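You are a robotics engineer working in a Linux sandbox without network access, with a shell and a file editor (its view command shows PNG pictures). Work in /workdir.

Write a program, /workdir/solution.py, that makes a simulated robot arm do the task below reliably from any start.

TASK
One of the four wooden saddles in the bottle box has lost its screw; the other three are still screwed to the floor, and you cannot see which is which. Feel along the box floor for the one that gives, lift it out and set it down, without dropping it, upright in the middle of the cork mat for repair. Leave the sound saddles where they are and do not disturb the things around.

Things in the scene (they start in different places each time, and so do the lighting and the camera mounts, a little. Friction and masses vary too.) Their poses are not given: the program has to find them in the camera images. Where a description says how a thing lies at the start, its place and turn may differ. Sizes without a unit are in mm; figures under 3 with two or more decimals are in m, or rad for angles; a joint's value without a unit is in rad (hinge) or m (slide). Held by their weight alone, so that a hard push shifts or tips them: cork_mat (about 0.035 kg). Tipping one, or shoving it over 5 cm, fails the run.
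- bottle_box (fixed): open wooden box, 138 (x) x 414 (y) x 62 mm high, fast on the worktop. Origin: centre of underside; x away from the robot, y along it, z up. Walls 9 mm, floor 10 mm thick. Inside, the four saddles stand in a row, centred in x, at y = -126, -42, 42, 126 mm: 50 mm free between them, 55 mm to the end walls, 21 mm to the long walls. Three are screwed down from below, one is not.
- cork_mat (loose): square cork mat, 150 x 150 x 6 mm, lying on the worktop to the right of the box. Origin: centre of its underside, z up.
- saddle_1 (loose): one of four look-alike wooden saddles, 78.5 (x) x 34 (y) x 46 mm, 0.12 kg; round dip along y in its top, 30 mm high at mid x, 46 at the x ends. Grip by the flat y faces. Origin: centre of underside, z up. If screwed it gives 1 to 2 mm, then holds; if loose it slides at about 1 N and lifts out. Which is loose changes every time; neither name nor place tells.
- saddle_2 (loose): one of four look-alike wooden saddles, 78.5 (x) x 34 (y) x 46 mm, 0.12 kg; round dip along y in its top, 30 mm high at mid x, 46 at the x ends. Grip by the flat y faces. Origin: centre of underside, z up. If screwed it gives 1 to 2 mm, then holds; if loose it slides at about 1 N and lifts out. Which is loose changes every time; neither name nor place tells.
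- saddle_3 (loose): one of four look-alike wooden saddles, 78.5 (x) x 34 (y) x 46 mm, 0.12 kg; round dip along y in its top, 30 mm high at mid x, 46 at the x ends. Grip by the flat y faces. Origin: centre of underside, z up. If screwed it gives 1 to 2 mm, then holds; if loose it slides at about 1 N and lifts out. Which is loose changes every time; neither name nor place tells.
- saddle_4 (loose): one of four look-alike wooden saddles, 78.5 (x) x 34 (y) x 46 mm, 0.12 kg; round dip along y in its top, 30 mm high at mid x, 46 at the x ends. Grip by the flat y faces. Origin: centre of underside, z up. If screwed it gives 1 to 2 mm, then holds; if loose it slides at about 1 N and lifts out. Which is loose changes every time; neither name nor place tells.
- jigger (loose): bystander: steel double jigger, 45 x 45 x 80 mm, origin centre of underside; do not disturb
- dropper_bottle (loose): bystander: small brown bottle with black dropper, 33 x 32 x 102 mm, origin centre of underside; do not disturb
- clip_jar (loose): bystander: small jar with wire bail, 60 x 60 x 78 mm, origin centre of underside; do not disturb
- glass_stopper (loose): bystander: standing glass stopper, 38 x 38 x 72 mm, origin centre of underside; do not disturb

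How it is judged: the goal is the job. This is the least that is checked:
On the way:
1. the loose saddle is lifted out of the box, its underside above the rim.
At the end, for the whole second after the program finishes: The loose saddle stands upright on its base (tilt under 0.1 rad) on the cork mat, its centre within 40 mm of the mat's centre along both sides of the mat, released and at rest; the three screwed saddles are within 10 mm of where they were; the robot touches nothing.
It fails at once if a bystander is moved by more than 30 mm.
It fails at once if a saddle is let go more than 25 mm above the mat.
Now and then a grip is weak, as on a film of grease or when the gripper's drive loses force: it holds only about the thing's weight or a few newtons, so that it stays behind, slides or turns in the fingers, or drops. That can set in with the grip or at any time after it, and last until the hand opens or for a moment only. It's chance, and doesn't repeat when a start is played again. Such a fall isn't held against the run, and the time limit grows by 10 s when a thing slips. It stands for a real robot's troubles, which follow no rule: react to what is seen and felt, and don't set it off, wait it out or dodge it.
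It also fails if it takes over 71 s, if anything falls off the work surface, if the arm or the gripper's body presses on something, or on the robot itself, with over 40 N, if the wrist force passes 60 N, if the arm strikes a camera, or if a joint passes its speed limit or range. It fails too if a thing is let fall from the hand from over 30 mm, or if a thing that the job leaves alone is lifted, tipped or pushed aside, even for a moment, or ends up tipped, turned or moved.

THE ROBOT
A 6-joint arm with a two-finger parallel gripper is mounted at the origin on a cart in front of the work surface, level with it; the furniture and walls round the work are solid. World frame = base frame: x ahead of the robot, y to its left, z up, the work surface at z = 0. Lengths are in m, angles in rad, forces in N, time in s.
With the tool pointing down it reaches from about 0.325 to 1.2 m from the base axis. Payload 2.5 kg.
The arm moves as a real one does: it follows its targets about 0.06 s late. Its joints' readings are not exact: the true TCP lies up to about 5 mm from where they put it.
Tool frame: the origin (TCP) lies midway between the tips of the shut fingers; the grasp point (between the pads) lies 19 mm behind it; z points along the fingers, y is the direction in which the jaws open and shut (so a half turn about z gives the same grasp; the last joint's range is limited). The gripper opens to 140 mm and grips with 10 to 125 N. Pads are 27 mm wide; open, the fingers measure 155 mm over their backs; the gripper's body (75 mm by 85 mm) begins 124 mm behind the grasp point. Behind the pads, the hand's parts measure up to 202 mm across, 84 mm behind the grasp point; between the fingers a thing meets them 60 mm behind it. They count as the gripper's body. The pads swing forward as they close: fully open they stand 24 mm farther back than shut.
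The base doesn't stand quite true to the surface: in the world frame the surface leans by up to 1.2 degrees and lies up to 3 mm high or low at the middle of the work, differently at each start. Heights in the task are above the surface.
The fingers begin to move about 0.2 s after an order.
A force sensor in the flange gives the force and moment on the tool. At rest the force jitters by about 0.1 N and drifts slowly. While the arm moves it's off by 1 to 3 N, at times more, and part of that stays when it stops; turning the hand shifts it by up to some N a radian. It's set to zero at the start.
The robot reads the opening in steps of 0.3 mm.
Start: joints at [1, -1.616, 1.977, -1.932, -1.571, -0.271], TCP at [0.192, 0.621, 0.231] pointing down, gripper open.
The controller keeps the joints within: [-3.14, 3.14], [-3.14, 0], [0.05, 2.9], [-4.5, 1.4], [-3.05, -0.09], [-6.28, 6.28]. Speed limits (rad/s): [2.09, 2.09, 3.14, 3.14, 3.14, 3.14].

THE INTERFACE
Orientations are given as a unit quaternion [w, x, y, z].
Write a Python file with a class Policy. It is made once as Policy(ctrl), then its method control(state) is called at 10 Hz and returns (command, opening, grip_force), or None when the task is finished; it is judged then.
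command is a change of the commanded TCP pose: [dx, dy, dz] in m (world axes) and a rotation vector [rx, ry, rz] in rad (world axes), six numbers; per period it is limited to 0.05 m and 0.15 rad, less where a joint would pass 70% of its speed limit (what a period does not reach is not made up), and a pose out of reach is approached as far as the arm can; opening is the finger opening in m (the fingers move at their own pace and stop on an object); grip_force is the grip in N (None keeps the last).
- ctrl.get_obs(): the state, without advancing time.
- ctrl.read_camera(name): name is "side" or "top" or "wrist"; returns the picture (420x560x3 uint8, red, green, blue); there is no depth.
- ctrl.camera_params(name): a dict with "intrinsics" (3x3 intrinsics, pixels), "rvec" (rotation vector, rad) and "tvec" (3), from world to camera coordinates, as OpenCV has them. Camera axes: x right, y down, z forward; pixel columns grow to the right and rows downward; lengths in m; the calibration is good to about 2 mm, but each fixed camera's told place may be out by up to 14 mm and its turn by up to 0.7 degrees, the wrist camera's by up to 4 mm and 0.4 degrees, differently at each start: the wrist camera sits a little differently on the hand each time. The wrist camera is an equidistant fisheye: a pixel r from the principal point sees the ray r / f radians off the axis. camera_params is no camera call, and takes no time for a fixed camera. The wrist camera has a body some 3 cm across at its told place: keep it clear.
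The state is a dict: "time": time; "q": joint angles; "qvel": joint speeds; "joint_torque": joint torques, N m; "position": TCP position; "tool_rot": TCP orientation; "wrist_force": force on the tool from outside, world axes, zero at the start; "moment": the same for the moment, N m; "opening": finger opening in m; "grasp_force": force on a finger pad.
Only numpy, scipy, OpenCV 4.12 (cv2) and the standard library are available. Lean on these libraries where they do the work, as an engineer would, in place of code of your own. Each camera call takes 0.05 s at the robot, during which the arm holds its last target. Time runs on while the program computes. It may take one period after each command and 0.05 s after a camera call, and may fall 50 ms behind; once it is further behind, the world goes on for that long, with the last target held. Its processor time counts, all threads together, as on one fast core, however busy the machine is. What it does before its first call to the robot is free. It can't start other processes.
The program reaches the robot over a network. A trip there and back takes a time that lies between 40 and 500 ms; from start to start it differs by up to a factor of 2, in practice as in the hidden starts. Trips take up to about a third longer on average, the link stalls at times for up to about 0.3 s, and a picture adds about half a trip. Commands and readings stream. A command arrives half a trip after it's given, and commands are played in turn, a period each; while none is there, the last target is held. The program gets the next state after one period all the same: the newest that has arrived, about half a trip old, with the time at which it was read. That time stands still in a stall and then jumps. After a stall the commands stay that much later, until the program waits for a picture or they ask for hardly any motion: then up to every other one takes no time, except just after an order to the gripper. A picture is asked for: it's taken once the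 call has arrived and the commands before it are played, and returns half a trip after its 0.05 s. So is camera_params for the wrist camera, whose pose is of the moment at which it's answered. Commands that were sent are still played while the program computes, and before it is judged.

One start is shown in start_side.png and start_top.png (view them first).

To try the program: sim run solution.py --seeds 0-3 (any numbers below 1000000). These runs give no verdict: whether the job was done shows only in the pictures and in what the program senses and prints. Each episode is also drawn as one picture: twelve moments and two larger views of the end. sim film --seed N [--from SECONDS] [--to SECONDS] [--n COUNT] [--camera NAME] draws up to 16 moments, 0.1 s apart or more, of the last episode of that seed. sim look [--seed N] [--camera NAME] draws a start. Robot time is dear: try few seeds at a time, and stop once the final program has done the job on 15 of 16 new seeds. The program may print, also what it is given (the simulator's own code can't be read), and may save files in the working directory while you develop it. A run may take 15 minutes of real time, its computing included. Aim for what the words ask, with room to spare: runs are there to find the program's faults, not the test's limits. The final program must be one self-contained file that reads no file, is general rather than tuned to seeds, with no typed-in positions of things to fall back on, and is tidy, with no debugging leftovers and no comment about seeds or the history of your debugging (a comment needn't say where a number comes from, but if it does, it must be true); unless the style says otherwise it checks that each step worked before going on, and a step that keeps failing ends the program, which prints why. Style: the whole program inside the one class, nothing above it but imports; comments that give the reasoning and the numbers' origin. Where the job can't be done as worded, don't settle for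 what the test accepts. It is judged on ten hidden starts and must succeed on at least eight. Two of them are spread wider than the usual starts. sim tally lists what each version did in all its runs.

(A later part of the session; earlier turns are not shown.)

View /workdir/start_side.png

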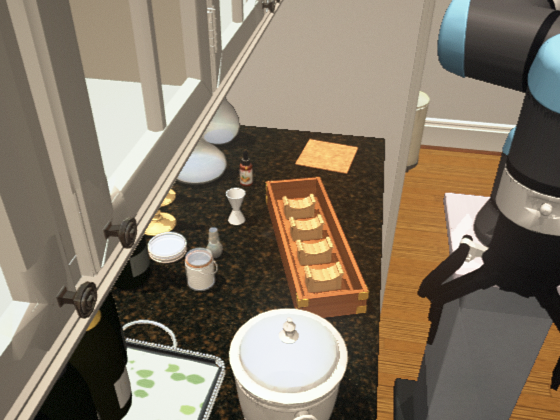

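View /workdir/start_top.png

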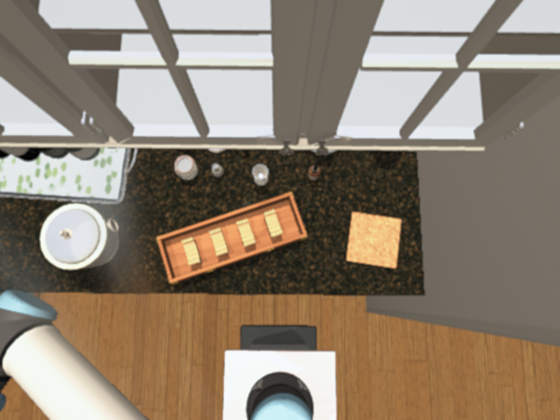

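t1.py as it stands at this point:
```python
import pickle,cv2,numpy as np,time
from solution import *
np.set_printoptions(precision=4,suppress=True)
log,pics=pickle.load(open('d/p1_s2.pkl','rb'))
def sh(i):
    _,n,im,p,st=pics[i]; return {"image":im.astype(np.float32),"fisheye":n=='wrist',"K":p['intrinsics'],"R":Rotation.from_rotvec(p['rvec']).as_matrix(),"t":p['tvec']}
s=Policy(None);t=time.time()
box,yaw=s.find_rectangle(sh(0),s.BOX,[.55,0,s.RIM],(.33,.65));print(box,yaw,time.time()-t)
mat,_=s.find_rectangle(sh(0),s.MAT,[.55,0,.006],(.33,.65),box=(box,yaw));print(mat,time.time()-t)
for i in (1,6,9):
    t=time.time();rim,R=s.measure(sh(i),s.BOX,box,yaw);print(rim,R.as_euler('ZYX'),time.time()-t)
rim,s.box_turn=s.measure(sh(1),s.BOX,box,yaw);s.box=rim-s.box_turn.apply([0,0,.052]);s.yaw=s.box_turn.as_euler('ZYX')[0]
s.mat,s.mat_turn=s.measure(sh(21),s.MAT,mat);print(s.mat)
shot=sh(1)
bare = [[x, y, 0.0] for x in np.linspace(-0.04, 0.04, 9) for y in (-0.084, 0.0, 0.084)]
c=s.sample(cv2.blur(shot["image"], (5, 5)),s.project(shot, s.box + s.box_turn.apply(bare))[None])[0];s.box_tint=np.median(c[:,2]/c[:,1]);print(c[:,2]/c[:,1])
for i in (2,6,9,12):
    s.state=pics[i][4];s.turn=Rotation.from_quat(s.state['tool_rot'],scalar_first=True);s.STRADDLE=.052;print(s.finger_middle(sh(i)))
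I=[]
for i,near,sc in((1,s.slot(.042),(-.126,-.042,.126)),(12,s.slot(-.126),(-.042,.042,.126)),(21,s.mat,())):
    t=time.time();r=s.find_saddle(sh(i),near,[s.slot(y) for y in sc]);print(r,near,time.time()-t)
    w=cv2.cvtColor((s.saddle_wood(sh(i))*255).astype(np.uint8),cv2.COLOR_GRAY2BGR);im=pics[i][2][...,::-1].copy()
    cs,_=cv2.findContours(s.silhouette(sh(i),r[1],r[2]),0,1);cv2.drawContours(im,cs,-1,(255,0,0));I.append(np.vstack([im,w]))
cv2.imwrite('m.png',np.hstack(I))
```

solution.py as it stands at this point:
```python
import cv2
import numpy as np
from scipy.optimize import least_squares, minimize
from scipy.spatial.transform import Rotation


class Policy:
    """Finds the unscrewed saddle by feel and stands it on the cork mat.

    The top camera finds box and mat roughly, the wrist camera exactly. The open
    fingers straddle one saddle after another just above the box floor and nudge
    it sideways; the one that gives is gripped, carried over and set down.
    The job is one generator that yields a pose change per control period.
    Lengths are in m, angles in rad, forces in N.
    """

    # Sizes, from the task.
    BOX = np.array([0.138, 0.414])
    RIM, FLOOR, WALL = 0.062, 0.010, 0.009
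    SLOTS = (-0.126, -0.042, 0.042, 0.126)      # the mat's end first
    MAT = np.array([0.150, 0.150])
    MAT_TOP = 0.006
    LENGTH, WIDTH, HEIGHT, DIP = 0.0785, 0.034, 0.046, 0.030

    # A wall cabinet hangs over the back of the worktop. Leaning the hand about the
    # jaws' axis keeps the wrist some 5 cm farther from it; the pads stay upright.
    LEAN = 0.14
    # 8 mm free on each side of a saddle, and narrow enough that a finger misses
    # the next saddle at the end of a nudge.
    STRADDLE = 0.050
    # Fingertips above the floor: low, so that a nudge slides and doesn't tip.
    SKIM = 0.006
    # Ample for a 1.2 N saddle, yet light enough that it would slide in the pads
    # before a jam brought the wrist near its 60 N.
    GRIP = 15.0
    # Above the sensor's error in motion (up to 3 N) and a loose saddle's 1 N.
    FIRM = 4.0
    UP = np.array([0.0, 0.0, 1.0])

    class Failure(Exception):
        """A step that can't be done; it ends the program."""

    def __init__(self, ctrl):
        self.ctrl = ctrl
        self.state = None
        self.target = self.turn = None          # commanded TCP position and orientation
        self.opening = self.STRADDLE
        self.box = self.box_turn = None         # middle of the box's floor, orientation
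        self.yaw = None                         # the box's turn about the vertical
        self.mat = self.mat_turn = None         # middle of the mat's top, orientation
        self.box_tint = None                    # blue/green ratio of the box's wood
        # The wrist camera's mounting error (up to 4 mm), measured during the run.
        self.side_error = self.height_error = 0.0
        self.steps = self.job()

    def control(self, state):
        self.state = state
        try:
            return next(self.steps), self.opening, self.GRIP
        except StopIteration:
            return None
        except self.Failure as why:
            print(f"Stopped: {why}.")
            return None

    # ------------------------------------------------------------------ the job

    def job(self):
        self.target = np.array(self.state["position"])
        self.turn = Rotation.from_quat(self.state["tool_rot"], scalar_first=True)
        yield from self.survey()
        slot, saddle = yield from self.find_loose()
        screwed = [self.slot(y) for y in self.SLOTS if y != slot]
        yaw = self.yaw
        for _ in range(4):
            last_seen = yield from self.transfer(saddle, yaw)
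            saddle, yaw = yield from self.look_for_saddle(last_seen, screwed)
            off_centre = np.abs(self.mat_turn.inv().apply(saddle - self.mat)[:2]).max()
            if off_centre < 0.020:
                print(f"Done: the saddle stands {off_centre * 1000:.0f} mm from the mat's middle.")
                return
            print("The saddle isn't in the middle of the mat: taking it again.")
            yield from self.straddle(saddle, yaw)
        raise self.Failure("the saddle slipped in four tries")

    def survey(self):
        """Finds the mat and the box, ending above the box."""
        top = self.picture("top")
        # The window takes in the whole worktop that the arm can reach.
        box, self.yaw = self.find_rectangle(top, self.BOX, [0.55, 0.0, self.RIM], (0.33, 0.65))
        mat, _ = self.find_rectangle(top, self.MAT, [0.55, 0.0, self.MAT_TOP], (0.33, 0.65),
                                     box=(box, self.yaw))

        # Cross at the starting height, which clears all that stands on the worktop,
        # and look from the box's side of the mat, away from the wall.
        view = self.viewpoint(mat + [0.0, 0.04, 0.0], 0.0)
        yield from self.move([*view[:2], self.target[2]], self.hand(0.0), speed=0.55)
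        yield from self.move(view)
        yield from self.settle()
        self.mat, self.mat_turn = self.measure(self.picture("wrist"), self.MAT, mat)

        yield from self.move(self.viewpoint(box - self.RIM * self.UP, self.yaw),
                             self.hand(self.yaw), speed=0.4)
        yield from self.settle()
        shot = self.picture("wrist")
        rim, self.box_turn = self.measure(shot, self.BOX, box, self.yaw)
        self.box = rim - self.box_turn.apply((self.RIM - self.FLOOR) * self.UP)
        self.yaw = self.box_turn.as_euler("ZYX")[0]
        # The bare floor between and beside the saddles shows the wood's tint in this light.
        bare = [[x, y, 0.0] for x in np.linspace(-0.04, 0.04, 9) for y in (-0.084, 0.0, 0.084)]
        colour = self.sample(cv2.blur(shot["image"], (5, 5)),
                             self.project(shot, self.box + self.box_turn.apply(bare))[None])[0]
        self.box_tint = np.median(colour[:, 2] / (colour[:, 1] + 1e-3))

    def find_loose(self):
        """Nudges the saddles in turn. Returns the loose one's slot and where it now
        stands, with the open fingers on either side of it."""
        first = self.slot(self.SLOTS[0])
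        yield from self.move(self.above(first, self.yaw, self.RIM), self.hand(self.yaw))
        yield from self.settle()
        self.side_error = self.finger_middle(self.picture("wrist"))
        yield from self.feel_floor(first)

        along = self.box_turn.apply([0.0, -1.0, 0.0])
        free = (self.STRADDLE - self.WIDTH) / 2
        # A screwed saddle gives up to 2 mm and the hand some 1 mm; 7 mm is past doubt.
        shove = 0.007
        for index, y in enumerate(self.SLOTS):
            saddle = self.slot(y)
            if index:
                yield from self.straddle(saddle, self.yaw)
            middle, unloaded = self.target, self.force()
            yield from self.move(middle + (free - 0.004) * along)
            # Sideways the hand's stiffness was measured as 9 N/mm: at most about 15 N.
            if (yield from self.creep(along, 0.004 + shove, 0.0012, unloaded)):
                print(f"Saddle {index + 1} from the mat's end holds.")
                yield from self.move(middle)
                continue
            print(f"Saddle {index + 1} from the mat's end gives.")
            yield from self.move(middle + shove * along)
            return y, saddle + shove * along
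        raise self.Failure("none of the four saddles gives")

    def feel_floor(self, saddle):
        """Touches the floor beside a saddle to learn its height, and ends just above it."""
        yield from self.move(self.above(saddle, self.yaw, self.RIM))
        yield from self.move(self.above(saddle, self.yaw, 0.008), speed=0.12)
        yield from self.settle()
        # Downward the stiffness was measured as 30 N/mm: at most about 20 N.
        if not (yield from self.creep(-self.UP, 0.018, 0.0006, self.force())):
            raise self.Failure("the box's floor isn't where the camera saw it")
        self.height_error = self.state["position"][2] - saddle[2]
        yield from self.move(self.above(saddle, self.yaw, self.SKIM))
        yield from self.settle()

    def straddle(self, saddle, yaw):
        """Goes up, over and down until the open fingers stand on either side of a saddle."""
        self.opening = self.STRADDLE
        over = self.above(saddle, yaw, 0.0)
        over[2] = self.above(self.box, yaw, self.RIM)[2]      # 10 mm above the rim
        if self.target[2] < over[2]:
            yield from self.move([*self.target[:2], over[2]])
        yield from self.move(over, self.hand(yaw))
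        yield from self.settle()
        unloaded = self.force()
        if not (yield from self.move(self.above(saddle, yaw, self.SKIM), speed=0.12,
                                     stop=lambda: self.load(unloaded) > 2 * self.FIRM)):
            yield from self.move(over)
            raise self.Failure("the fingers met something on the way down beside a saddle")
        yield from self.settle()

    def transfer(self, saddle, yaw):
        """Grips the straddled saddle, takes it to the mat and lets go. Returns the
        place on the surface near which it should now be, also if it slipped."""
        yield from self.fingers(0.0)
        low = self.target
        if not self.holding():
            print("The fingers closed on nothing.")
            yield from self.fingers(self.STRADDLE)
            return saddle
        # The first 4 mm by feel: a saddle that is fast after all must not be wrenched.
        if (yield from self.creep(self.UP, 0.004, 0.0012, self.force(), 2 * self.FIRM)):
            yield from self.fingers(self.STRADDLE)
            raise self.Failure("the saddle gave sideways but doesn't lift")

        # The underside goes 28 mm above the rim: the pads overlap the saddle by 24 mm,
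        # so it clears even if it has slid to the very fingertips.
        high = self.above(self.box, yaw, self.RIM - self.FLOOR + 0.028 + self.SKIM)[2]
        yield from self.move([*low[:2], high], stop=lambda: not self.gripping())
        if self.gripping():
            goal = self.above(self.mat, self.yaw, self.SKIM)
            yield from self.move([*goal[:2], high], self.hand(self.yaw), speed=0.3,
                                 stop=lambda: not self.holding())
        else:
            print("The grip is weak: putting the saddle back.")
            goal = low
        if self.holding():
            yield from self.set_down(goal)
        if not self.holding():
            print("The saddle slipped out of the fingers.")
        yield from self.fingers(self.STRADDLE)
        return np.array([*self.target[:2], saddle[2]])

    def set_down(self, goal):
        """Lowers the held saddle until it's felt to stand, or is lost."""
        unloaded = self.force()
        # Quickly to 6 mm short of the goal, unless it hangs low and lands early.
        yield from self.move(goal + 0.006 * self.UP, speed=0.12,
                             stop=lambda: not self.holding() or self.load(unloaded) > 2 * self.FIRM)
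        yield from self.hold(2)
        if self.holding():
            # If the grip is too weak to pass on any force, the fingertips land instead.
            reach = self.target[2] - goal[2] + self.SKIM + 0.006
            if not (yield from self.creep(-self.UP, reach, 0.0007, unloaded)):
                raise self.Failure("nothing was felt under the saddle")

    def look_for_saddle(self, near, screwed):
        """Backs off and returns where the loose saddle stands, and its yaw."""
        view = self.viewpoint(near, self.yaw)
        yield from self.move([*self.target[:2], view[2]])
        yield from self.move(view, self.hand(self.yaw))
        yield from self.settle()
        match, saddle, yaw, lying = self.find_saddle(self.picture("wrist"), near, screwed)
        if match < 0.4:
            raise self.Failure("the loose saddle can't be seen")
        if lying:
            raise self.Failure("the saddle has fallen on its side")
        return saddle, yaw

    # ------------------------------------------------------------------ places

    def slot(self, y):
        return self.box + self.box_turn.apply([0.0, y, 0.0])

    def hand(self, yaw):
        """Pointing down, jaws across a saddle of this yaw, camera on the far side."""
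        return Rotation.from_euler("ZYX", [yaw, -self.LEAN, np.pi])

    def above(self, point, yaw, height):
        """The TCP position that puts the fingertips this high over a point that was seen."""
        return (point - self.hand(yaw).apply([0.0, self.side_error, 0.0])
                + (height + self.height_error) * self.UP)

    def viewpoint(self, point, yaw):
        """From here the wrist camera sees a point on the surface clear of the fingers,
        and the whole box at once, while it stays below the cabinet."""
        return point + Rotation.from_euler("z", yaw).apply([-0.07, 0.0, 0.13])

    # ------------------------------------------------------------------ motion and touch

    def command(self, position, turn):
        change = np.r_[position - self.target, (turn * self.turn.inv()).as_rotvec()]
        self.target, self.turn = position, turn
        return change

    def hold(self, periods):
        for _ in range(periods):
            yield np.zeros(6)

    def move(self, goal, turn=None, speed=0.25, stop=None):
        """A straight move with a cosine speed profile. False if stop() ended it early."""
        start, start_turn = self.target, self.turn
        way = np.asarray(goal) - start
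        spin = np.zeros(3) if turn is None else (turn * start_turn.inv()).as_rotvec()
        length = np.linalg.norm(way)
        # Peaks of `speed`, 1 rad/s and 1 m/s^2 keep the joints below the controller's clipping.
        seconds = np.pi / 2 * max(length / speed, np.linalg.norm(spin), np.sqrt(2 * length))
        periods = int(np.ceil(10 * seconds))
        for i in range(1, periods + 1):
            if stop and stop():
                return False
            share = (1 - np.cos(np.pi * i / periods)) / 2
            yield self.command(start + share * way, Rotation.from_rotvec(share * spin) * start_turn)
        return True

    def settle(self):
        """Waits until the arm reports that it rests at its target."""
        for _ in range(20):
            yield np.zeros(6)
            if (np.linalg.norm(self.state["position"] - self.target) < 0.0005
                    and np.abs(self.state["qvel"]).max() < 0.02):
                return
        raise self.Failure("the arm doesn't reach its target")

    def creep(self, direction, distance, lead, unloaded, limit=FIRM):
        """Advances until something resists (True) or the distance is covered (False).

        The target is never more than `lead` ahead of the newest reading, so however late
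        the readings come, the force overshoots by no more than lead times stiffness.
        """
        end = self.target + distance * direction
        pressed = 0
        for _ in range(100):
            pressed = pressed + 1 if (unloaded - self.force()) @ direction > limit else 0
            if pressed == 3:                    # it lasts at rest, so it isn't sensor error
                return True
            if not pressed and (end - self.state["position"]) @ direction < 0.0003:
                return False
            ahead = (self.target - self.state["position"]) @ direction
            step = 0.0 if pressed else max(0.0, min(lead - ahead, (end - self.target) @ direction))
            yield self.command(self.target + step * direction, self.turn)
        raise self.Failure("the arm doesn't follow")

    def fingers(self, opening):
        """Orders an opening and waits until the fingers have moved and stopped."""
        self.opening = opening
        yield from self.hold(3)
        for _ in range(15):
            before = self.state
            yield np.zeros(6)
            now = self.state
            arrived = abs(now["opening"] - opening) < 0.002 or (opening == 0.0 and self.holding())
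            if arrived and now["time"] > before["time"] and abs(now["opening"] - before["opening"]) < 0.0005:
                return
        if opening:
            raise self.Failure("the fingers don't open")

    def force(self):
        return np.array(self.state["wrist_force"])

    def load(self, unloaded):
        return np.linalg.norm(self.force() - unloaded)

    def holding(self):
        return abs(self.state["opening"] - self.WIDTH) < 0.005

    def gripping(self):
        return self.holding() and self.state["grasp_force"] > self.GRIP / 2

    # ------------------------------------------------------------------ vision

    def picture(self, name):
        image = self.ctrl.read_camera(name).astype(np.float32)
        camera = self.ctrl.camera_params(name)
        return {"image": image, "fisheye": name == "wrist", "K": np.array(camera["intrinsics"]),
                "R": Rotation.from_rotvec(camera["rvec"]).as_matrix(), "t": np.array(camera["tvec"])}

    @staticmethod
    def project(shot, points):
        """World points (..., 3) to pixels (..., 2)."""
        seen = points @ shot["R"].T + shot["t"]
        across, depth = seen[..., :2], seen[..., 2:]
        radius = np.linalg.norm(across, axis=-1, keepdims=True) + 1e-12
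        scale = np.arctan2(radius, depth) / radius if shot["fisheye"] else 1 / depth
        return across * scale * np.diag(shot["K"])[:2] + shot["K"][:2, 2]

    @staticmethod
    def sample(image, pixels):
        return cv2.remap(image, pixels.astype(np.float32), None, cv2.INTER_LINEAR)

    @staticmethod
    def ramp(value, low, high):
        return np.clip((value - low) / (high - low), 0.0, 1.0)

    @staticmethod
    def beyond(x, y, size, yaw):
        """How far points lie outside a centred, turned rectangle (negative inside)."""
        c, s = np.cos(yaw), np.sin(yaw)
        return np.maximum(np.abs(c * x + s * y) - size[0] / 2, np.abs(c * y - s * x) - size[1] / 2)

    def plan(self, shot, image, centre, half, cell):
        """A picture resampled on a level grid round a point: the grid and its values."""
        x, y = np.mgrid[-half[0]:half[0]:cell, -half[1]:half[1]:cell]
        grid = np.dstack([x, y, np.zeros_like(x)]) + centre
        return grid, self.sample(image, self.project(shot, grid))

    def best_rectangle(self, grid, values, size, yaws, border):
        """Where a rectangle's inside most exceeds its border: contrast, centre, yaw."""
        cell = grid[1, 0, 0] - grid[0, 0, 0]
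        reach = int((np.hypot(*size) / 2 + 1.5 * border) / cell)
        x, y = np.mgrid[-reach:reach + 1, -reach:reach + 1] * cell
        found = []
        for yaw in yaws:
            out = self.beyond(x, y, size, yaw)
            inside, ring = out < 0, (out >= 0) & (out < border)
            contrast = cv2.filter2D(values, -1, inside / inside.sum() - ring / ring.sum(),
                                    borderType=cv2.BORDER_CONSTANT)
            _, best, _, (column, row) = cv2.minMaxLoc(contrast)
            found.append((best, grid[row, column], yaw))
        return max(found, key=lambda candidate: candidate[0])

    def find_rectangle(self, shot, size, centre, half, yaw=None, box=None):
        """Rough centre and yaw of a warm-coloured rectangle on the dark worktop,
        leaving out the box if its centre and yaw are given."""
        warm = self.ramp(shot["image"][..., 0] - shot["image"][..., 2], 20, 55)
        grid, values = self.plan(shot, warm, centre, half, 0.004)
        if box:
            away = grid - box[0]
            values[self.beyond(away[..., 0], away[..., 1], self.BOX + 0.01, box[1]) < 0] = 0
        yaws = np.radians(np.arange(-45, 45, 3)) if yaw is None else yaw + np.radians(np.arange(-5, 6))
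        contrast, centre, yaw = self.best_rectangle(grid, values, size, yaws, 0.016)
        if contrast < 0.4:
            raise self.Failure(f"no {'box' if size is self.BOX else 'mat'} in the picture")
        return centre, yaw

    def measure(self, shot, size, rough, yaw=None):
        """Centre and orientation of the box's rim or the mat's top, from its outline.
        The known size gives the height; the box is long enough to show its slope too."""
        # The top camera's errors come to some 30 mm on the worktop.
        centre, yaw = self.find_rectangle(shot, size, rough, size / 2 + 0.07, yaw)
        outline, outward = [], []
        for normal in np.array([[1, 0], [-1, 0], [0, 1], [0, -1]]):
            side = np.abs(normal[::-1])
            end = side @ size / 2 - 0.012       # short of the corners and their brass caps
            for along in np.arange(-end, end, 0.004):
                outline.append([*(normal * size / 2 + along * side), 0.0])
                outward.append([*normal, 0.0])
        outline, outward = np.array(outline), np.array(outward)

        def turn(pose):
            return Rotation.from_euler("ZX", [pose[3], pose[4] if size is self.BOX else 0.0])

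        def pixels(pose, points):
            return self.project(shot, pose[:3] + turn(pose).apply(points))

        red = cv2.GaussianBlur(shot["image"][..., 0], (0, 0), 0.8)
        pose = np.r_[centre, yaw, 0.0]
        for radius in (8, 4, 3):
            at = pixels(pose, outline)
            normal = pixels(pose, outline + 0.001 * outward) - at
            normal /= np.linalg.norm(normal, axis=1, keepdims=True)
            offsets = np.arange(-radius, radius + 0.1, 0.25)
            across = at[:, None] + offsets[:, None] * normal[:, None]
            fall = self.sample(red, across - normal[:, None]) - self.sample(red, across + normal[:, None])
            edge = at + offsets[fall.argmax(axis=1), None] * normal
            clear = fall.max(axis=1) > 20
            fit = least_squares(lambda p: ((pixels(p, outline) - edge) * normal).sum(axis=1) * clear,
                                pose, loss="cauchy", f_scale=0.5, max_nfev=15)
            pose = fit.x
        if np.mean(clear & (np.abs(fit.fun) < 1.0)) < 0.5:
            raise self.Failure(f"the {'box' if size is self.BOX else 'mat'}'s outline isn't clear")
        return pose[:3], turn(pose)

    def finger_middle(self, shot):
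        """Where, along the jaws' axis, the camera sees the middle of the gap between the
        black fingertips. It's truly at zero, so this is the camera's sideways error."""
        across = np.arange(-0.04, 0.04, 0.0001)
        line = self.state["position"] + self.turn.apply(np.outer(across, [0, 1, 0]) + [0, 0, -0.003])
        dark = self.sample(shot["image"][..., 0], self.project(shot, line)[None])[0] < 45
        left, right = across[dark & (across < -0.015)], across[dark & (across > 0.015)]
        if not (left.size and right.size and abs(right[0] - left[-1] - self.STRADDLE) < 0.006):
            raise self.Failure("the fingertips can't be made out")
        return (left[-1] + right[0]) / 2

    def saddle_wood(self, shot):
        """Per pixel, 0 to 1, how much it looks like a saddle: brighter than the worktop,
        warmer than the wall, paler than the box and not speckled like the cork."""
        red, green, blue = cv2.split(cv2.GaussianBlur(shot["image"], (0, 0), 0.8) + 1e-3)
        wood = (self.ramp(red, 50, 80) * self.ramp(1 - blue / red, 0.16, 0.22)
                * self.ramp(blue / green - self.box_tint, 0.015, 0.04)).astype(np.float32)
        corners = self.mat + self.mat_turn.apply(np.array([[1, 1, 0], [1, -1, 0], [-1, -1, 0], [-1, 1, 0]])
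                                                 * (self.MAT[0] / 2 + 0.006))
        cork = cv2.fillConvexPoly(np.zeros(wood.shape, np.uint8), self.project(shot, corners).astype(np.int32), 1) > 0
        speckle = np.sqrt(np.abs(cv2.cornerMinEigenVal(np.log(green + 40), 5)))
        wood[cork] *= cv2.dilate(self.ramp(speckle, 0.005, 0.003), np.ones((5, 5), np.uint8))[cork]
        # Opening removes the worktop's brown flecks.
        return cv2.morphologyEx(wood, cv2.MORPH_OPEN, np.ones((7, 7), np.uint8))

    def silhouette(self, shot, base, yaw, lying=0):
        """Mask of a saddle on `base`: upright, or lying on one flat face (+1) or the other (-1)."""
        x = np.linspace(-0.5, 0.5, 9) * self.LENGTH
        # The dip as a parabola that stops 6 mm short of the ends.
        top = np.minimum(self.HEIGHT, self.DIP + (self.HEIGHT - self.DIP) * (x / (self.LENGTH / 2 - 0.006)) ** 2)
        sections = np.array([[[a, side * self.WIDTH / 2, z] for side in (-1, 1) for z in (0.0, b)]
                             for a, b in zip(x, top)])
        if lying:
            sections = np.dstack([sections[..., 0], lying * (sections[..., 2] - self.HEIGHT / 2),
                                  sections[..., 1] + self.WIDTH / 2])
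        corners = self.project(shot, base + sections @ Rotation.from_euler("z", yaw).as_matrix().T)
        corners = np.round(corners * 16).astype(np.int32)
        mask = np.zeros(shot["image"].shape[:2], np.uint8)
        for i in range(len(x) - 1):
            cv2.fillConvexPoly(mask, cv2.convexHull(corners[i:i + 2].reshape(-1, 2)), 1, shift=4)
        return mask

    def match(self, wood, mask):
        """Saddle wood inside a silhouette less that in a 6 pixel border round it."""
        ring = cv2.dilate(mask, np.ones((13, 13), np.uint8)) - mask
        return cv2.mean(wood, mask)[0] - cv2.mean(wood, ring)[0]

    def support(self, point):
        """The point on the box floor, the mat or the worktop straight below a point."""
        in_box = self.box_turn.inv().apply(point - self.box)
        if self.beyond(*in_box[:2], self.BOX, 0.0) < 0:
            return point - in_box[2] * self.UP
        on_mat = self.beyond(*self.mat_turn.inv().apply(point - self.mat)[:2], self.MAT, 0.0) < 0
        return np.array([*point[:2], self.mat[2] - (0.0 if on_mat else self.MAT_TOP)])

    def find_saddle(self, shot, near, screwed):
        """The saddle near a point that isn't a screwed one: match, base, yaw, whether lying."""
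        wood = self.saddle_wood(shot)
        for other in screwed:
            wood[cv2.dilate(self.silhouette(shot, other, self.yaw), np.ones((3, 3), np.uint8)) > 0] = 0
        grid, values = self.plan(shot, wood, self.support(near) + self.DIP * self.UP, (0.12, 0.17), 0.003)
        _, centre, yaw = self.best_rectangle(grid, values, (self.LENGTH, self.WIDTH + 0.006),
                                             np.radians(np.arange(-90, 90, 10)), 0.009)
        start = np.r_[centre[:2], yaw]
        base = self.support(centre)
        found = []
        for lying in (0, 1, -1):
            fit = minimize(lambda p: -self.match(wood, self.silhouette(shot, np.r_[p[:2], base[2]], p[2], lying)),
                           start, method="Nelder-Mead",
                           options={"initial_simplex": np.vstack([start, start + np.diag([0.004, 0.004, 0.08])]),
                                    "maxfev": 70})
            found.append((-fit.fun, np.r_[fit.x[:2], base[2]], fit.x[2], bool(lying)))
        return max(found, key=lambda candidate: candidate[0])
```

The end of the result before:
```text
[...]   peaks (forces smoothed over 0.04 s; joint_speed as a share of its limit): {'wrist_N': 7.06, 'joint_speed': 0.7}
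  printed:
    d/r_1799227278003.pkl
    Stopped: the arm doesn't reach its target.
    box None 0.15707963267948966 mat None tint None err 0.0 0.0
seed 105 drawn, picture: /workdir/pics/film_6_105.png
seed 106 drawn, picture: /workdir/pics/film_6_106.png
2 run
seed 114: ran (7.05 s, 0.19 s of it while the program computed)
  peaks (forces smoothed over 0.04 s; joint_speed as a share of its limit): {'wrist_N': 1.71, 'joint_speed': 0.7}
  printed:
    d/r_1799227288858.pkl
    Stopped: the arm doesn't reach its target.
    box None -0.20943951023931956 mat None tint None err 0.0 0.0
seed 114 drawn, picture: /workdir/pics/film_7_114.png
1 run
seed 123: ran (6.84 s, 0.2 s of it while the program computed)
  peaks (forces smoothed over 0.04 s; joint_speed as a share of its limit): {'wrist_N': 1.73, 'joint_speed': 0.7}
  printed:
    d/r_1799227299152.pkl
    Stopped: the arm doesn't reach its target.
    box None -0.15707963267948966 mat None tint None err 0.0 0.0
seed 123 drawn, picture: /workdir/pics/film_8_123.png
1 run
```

```bash
cd /workdir; python3 - <<'E'
s=open('solution.py').read()
a=s.index("        # Cross at the starting height"); b=s.index("        shot = self.picture(\"wrist\")\n        rim")
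s=s[:a]+'''        # Cross at the starting height, which clears all that stands on the worktop.
        view = self.viewpoint(box - self.RIM * self.UP, self.yaw)
        yield from self.move([*view[:2], self.target[2]], self.hand(self.yaw), speed=0.4)
        yield from self.move(view)
        yield from self.settle()
'''+s[b:]
s=s.replace('''+ 1e-3))

    def find_loose''','''+ 1e-3))

        # Look from the box's side of the mat, away from the wall beyond it.
        yield from self.move(self.viewpoint(mat + [0.0, 0.04, 0.0], self.yaw), speed=0.35)
        yield from self.settle()
        self.mat, self.mat_turn = self.measure(self.picture("wrist"), self.MAT, mat)

    def find_loose''')
s=s.replace("Finds the mat and the box, ending above the box.","Finds the box and the mat.")
s=s.replace('''        return point + Rotation.from_euler("z", yaw).apply([-0.07, 0.0, 0.13])
''','''        view = point + Rotation.from_euler("z", yaw).apply([-0.07, 0.0, 0.13])
        # The leaning wrist must stay outside the arm's inner reach of 0.325.
        view[:2] *= max(1.0, 0.39 / np.hypot(*view[:2]))
        return view
''')
a=s.index("    def settle"); b=s.index("    def creep")
s=s[:a]+'''    def settle(self):
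        """Waits until the arm reports that it rests at its target. If it rests short of it
        for a second, the controller has clipped a command, and the rest is ordered anew."""
        for _ in range(3):
            rested = set()
            while len(rested) < 10:
                yield np.zeros(6)
                if np.abs(self.state["qvel"]).max() < 0.02:
                    if np.linalg.norm(self.state["position"] - self.target) < 0.0005:
                        return
                    rested.add(self.state["time"])
            goal, turn = self.target, self.turn
            self.adopt_pose()
            yield from self.move(goal, turn, speed=0.15)
        raise self.Failure("the arm doesn't reach its target")

    def adopt_pose(self):
        self.target = np.array(self.state["position"])
        self.turn = Rotation.from_quat(self.state["tool_rot"], scalar_first=True)

'''+s[b:]
s=s.replace('''        self.target = np.array(self.state["position"])
        self.turn = Rotation.from_quat(self.state["tool_rot"], scalar_first=True)
        yield from self.survey''','''        self.adopt_pose()
        yield from self.survey''')
open('solution.py','w').write(s)
E
cat solution.py devtail.py > dev.py; rm d/r_*; sim run dev.py --seeds 106
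```

```text
seed 106: ran (7.1 s, 0.19 s of it while the program computed)
  peaks (forces smoothed over 0.04 s; joint_speed as a share of its limit): {'wrist_N': 5.37, 'joint_speed': 0.45}
  printed:
    d/r_1799227327924.pkl
    Stopped: no mat in the picture.
    box [0.458  0.1678 0.0094] 0.15653753976645846 mat None tint 0.6632114 err 0.0 0.0
seed 106 drawn, picture: /workdir/pics/film_9_106.png
1 run
```

```bash
cd /workdir; cat > v.py <<'E'
import pickle,cv2,numpy as np,sys
rows=[]
for f in sys.argv[1:]:
    log,pics,_=pickle.load(open(f,'rb')); rows+=[p[0]['image'][...,::-1] for p in pics]
while len(rows)%3:rows.append(rows[0]*0)
cv2.imwrite('m.png',np.vstack([np.hstack(rows[i:i+3]) for i in range(0,len(rows),3)]))
E
python3 v.py d/r_*; python3 -c "
import pickle,glob,numpy as np
np.set_printoptions(precision=3,suppress=True)
log,_,_=pickle.load(open(glob.glob('d/r_*')[0],'rb'))
for t,o,s in log:
  if np.linalg.norm(s['wrist_force'])>2.5:print(s['time'],s['position'],s['wrist_force'],s['moment'])"
```

View /workdir/m.png

```text
1.1083 [0.222 0.549 0.231] [-0.623  4.123 -0.175] [0.432 0.145 0.034]
1.7083 [0.301 0.354 0.231] [2.447 0.761 0.145] [-0.091  0.139  0.028]
1.8083 [0.316 0.319 0.231] [ 3.658 -0.069 -0.264] [-0.102  0.15   0.044]
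2.4083 [0.379 0.163 0.231] [ 2.269 -1.314 -0.396] [-0.136  0.251  0.027]
2.6083 [0.386 0.145 0.231] [ 2.735 -1.521  0.07 ] [-0.149  0.246  0.032]
2.7083 [0.387 0.143 0.23 ] [ 2.725 -1.456  0.374] [-0.1    0.24   0.038]
2.8083 [0.387 0.143 0.224] [ 2.536 -1.995  1.767] [-0.074  0.255  0.054]
2.9083 [0.387 0.143 0.212] [ 2.943 -0.59   1.872] [-0.07   0.254  0.046]
3.4083 [0.387 0.143 0.132] [ 1.971 -1.434 -0.75 ] [-0.074  0.349  0.054]
3.4417 [0.387 0.143 0.131] [ 1.783 -1.762 -0.204] [-0.078  0.307  0.058]
3.4417 [0.387 0.143 0.131] [ 1.783 -1.762 -0.204] [-0.078  0.307  0.058]
4.475 [0.392 0.089 0.131] [ 2.336  1.058 -0.077] [0.171 0.368 0.075]
4.975 [ 0.407 -0.068  0.134] [ 1.386 -1.974  1.288] [-0.228  0.321  0.008]
5.075 [ 0.409 -0.097  0.135] [ 2.884 -2.469  0.237] [-0.301  0.298 -0.002]
5.275 [ 0.413 -0.14   0.136] [ 2.045 -2.827  0.688] [-0.41   0.273 -0.011]
5.375 [ 0.414 -0.152  0.136] [ 2.043 -3.723  0.08 ] [-0.44   0.252 -0.009]
5.475 [ 0.415 -0.157  0.136] [ 1.566 -1.945 -0.466] [-0.258  0.28   0.012]
```

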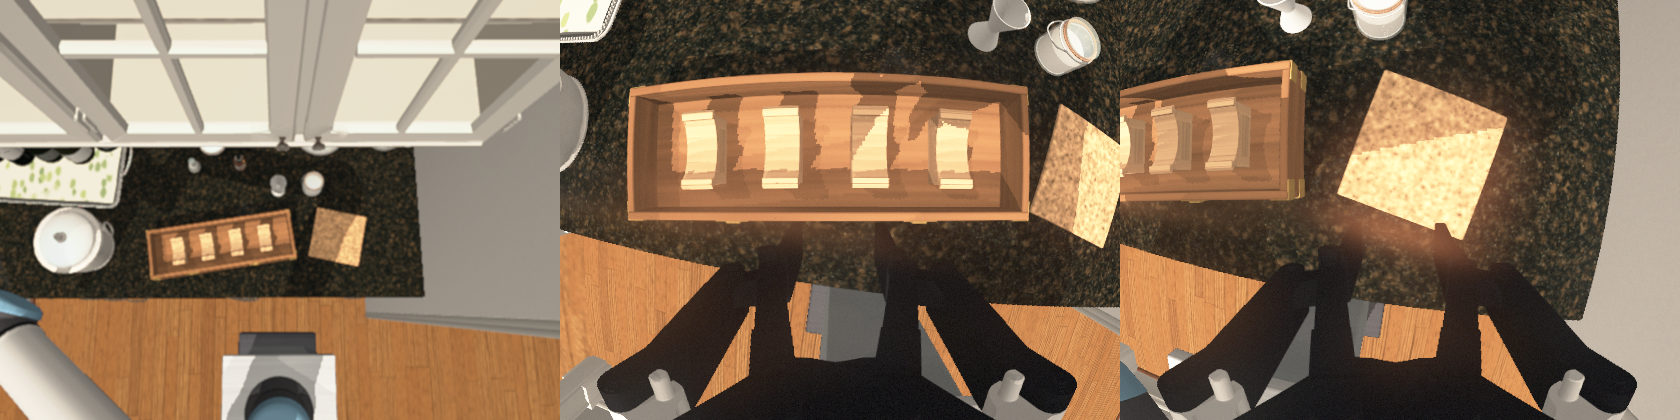

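```bash
cd /workdir; python3 - <<'E'
import pickle,glob,numpy as np,cv2
log,pics,_=pickle.load(open(glob.glob('d/r_*')[0],'rb'))
im=cv2.blur(pics[2][0]['image'],(5,5))
for x,y in((280,232),(260,225),(240,235),(200,190),(370,200),(300,180),(270,110),(110,140),(80,150),(480,100)):print(x,y,im[y,x])
s=open('solution.py').read()
s=s.replace('''        warm = self.ramp(shot["image"][..., 0] - shot["image"][..., 2], 20, 55)
''','''        # A long ramp, as glare can throw a warm halo round bright things.
        warm = self.ramp(shot["image"][..., 0] - shot["image"][..., 2], 15, 100)
''').replace("if contrast < 0.4:","if contrast < 0.2:")
a=s.index("        across = np.arange(-0.04"); b=s.index("    def saddle_wood")
s=s[:a]+'''        middles = np.arange(-0.007, 0.007, 0.0001)
        light = np.log(cv2.GaussianBlur(shot["image"][..., 1], (0, 0), 0.8) + 10)

        def seen(offset):
            across = np.outer(middles + offset, [0, 1, 0]) + [0, 0, -0.003]
            return self.sample(light, self.project(shot, self.target + self.turn.apply(across))[None])[0]

        half = self.STRADDLE / 2
        falls = [seen(side * (half - 0.001)) - seen(side * (half + 0.001)) for side in (-1, 1)]
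        both = np.sqrt(np.maximum(falls[0], 0) * np.maximum(falls[1], 0))
        if both.max() < 0.15:
            raise self.Failure("the fingertips can't be made out")
        return middles[both.argmax()]

'''+s[b:]
open('solution.py','w').write(s)
E
sed -i "s/s.STRADDLE=.052;/s.target=s.state['position'];s.STRADDLE=.052;/" t1.py; python3 t1.py | tail -7
cat solution.py devtail.py > dev.py; rm d/r_*; sim run dev.py --seeds 106
```

```text
280 232 [156 101  70]
260 225 [153 100  69]
240 235 [116  75  53]
200 190 [82 62 46]
370 200 [110  74  54]
300 180 [253 221 157]
270 110 [226 171 119]
110 140 [227 175 127]
80 150 [149 102  68]
480 100 [48 47 37]
0.0011000000000000202
0.0011000000000000202
0.0011000000000000202
0.0011000000000000202
(np.float64(0.7302416753279056), array([0.5188, 0.1421, 0.0077]), np.float64(0.024267286238472352), False) [0.519  0.1419 0.0077] 0.09086990356445312
(np.float64(0.929437532382782), array([ 0.5209, -0.0268,  0.0056]), np.float64(0.017541758056603414), False) [ 0.5213 -0.026   0.0056] 0.09029650688171387
(np.float64(0.44485573633643316), array([ 0.5257, -0.2935, -0.0013]), np.float64(-0.07495993996550646), False) [ 0.5104 -0.2929 -0.0013] 0.0915517807006836
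seed 106: ran (42.18 s, 0.32 s of it while the program computed)
  peaks (forces smoothed over 0.04 s; joint_speed as a share of its limit): {'wrist_N': 16.24, 'joint_speed': 0.45}
  printed:
    d/r_1799227359886.pkl
    Saddle 1 from the mat's end holds.
    Saddle 2 from the mat's end holds.
    Saddle 3 from the mat's end holds.
    Saddle 4 from the mat's end gives.
    t 40.4833 saddle (np.float64(0.6504068551322798), array([ 0.4897, -0.1719,  0.0027]), np.float64(0.16923926672642187), False)
    Done: the saddle stands 1 mm from the mat's middle.
    box [0.458  0.1678 0.0094] 0.15654611310044603 mat [ 0.4904 -0.173   0.0027] tint 0.6632114 err 0.00040000000000001926 0.0016161959098182797
seed 106 drawn, picture: /workdir/pics/film_10_106.png
1 run
```

View /workdir/pics/film_10_106.png

```bash
cd /workdir; for s in 105 114 123 100 111; do sim run dev.py --seeds $s; done
```

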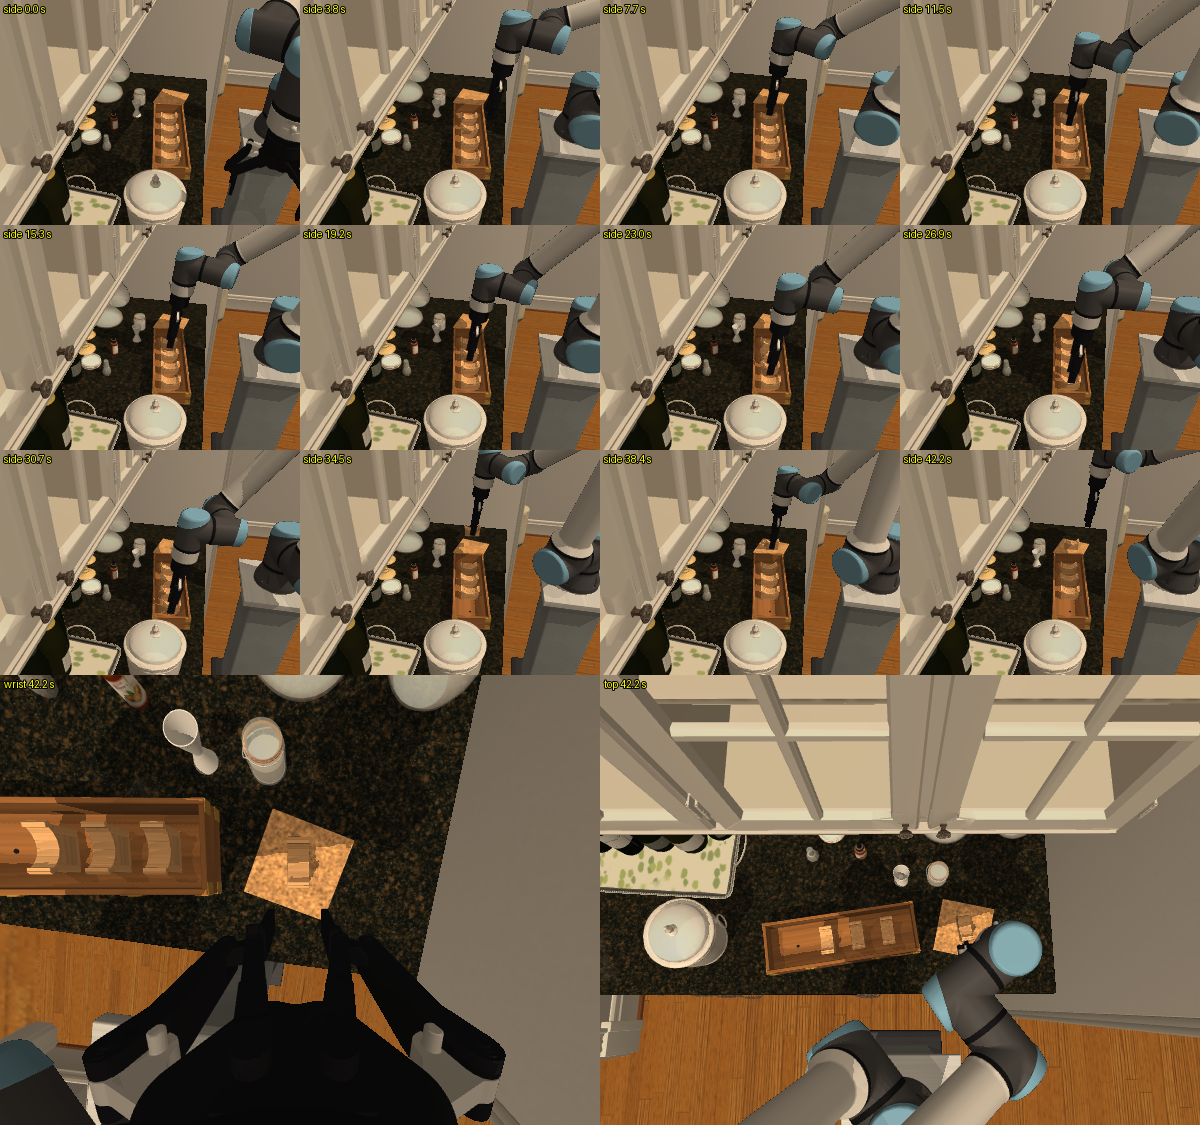

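```text
seed 105: ran (35.39 s, 0.3 s of it while the program computed)
  peaks (forces smoothed over 0.04 s; joint_speed as a share of its limit): {'wrist_N': 19.34, 'joint_speed': 0.54}
  printed:
    d/r_1799227394494.pkl
    Saddle 1 from the mat's end holds.
    Saddle 2 from the mat's end gives.
    t 33.7167 saddle (np.float64(0.3720628626281013), array([ 0.4112, -0.2684,  0.0093]), np.float64(-0.1209302346638185), False)
    Stopped: the loose saddle can't be seen.
    box [0.4627 0.2374 0.0115] -0.19484681016066857 mat [ 0.4103 -0.2692  0.0093] tint 0.65352136 err 0.003800000000000028 0.0017862631645639837
seed 105 drawn, picture: /workdir/pics/film_11_105.png
1 run
seed 114: ran (37.87 s, 0.31 s of it while the program computed)
  peaks (forces smoothed over 0.04 s; joint_speed as a share of its limit): {'wrist_N': 17.61, 'joint_speed': 0.52}
  printed:
    d/r_1799227426502.pkl
    Saddle 1 from the mat's end holds.
    Saddle 2 from the mat's end holds.
    Saddle 3 from the mat's end holds.
    Saddle 4 from the mat's end gives.
    t 36.2417 saddle (np.float64(0.6190123638469291), array([ 0.4497, -0.3208,  0.0043]), np.float64(-0.1898306628656118), False)
    Done: the saddle stands 2 mm from the mat's middle.
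    box [0.4778 0.0102 0.0035] -0.21897155585867317 mat [ 0.4478 -0.3213  0.0043] tint 0.64408624 err 0.000300000000000019 0.004469254210740695
seed 114 drawn, picture: /workdir/pics/film_12_114.png
1 run
seed 123: ran (4.87 s, 0.19 s of it while the program computed)
  peaks (forces smoothed over 0.04 s; joint_speed as a share of its limit): {'wrist_N': 1.46, 'joint_speed': 0.28}
  printed:
    d/r_1799227454199.pkl
    Stopped: the box's outline isn't clear.
    box None -0.05235987755982989 mat None tint None err 0.0 0.0
seed 123 drawn, picture: /workdir/pics/film_13_123.png
1 run
seed 100: ran (43.29 s, 0.31 s of it while the program computed)
  peaks (forces smoothed over 0.04 s; joint_speed as a share of its limit): {'wrist_N': 17.71, 'joint_speed': 0.51}
  printed:
    d/r_1799227463503.pkl
    Saddle 1 from the mat's end holds.
    Saddle 2 from the mat's end holds.
    Saddle 3 from the mat's end holds.
    Saddle 4 from the mat's end gives.
    t 41.575 saddle (np.float64(0.6882561531869075), array([ 0.4089, -0.2344,  0.0054]), np.float64(0.12584824010320034), False)
    Done: the saddle stands 1 mm from the mat's middle.
    box [0.4275 0.1404 0.008 ] 0.16384817570299942 mat [ 0.4088 -0.2339  0.0054] tint 0.64444584 err 0.00010000000000001848 0.002967732261962892
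seed 100 drawn, picture: /workdir/pics/film_14_100.png
1 run
seed 111: ran (40.48 s, 0.32 s of it while the program computed)
  peaks (forces smoothed over 0.04 s; joint_speed as a share of its limit): {'wrist_N': 17.16, 'joint_speed': 0.44}
  printed:
    d/r_1799227497877.pkl
    Saddle 1 from the mat's end holds.
    Saddle 2 from the mat's end holds.
    Saddle 3 from the mat's end gives.
    t 38.7417 saddle (np.float64(0.6039680253731745), array([ 0.525 , -0.3015,  0.0103]), np.float64(0.04020717903517876), False)
    Done: the saddle stands 1 mm from the mat's middle.
    box [0.4844 0.1406 0.0098] 0.049670702124977414 mat [ 0.5235 -0.3028  0.0103] tint 0.6507089 err 0.0010000000000000208 0.0020713956293724103
seed 111 drawn, picture: /workdir/pics/film_15_111.png
1 run
```

```bash
cd /workdir; cat > t2.py <<'E'
import pickle,cv2,numpy as np,glob,sys
from solution import *
np.set_printoptions(precision=4,suppress=True)
I=[]
for f in sys.argv[1:]:
    log,pics,A=pickle.load(open(f,'rb')); s=Policy(None); s.__dict__.update(A)
    P=[dict(p[0],image=p[0]['image'].astype(np.float32)) for p in pics]
    if s.mat is None:
        I+=[np.vstack([pics[0][0]['image'][...,::-1],pics[1][0]['image'][...,::-1]])];continue
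    print(f,[ '%.2f'%s.find_saddle(P[1],s.slot(y),[s.slot(k) for k in s.SLOTS if k!=y])[0] for y in s.SLOTS])
    i=-1;r=s.find_saddle(P[i],s.mat,[s.slot(k) for k in s.SLOTS]);print(r, 'empty',s.find_saddle(P[2],s.mat,[s.slot(k) for k in s.SLOTS])[0])
    w=cv2.cvtColor((s.saddle_wood(P[i])*255).astype(np.uint8),cv2.COLOR_GRAY2BGR);im=pics[i][0]['image'][...,::-1].copy()
    cs,_=cv2.findContours(s.silhouette(P[i],r[1],r[2]),0,1);cv2.drawContours(im,cs,-1,(255,0,0));I.append(np.vstack([im,w]))
while len(I)%3:I.append(I[0]*0)
cv2.imwrite('m.png',np.vstack([np.hstack(I[i:i+3]) for i in range(0,len(I),3)]))
E
python3 t2.py d/r_*
```

View /workdir/m.png

```text
d/r_1799227359886.pkl ['0.95', '0.96', '0.95', '0.93']
(np.float64(0.6464622496051847), array([ 0.4901, -0.1724,  0.0027]), np.float64(0.18682756231123462), False) empty 0.4919680756571541
d/r_1799227394494.pkl ['0.93', '0.95', '0.97', '0.94']
(np.float64(0.37411279575552886), array([ 0.4127, -0.2677,  0.0093]), np.float64(-0.1884096704137525), False) empty 0.042397072705281216
d/r_1799227426502.pkl ['0.68', '0.76', '0.89', '0.69']
(np.float64(0.6191478353205937), array([ 0.4481, -0.32  ,  0.0043]), np.float64(-0.20607922644279017), False) empty 0.011697342091424439
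d/r_1799227463503.pkl ['0.78', '0.77', '0.84', '0.77']
(np.float64(0.6911100142229278), array([ 0.4097, -0.2348,  0.0054]), np.float64(0.1458729349636933), False) empty 0.4155479926753231
d/r_1799227497877.pkl ['0.65', '0.69', '0.74', '0.58']
(np.float64(0.6022341009999205), array([ 0.5242, -0.3025,  0.0103]), np.float64(0.06268473217840348), False) empty 0.508455547322425
```

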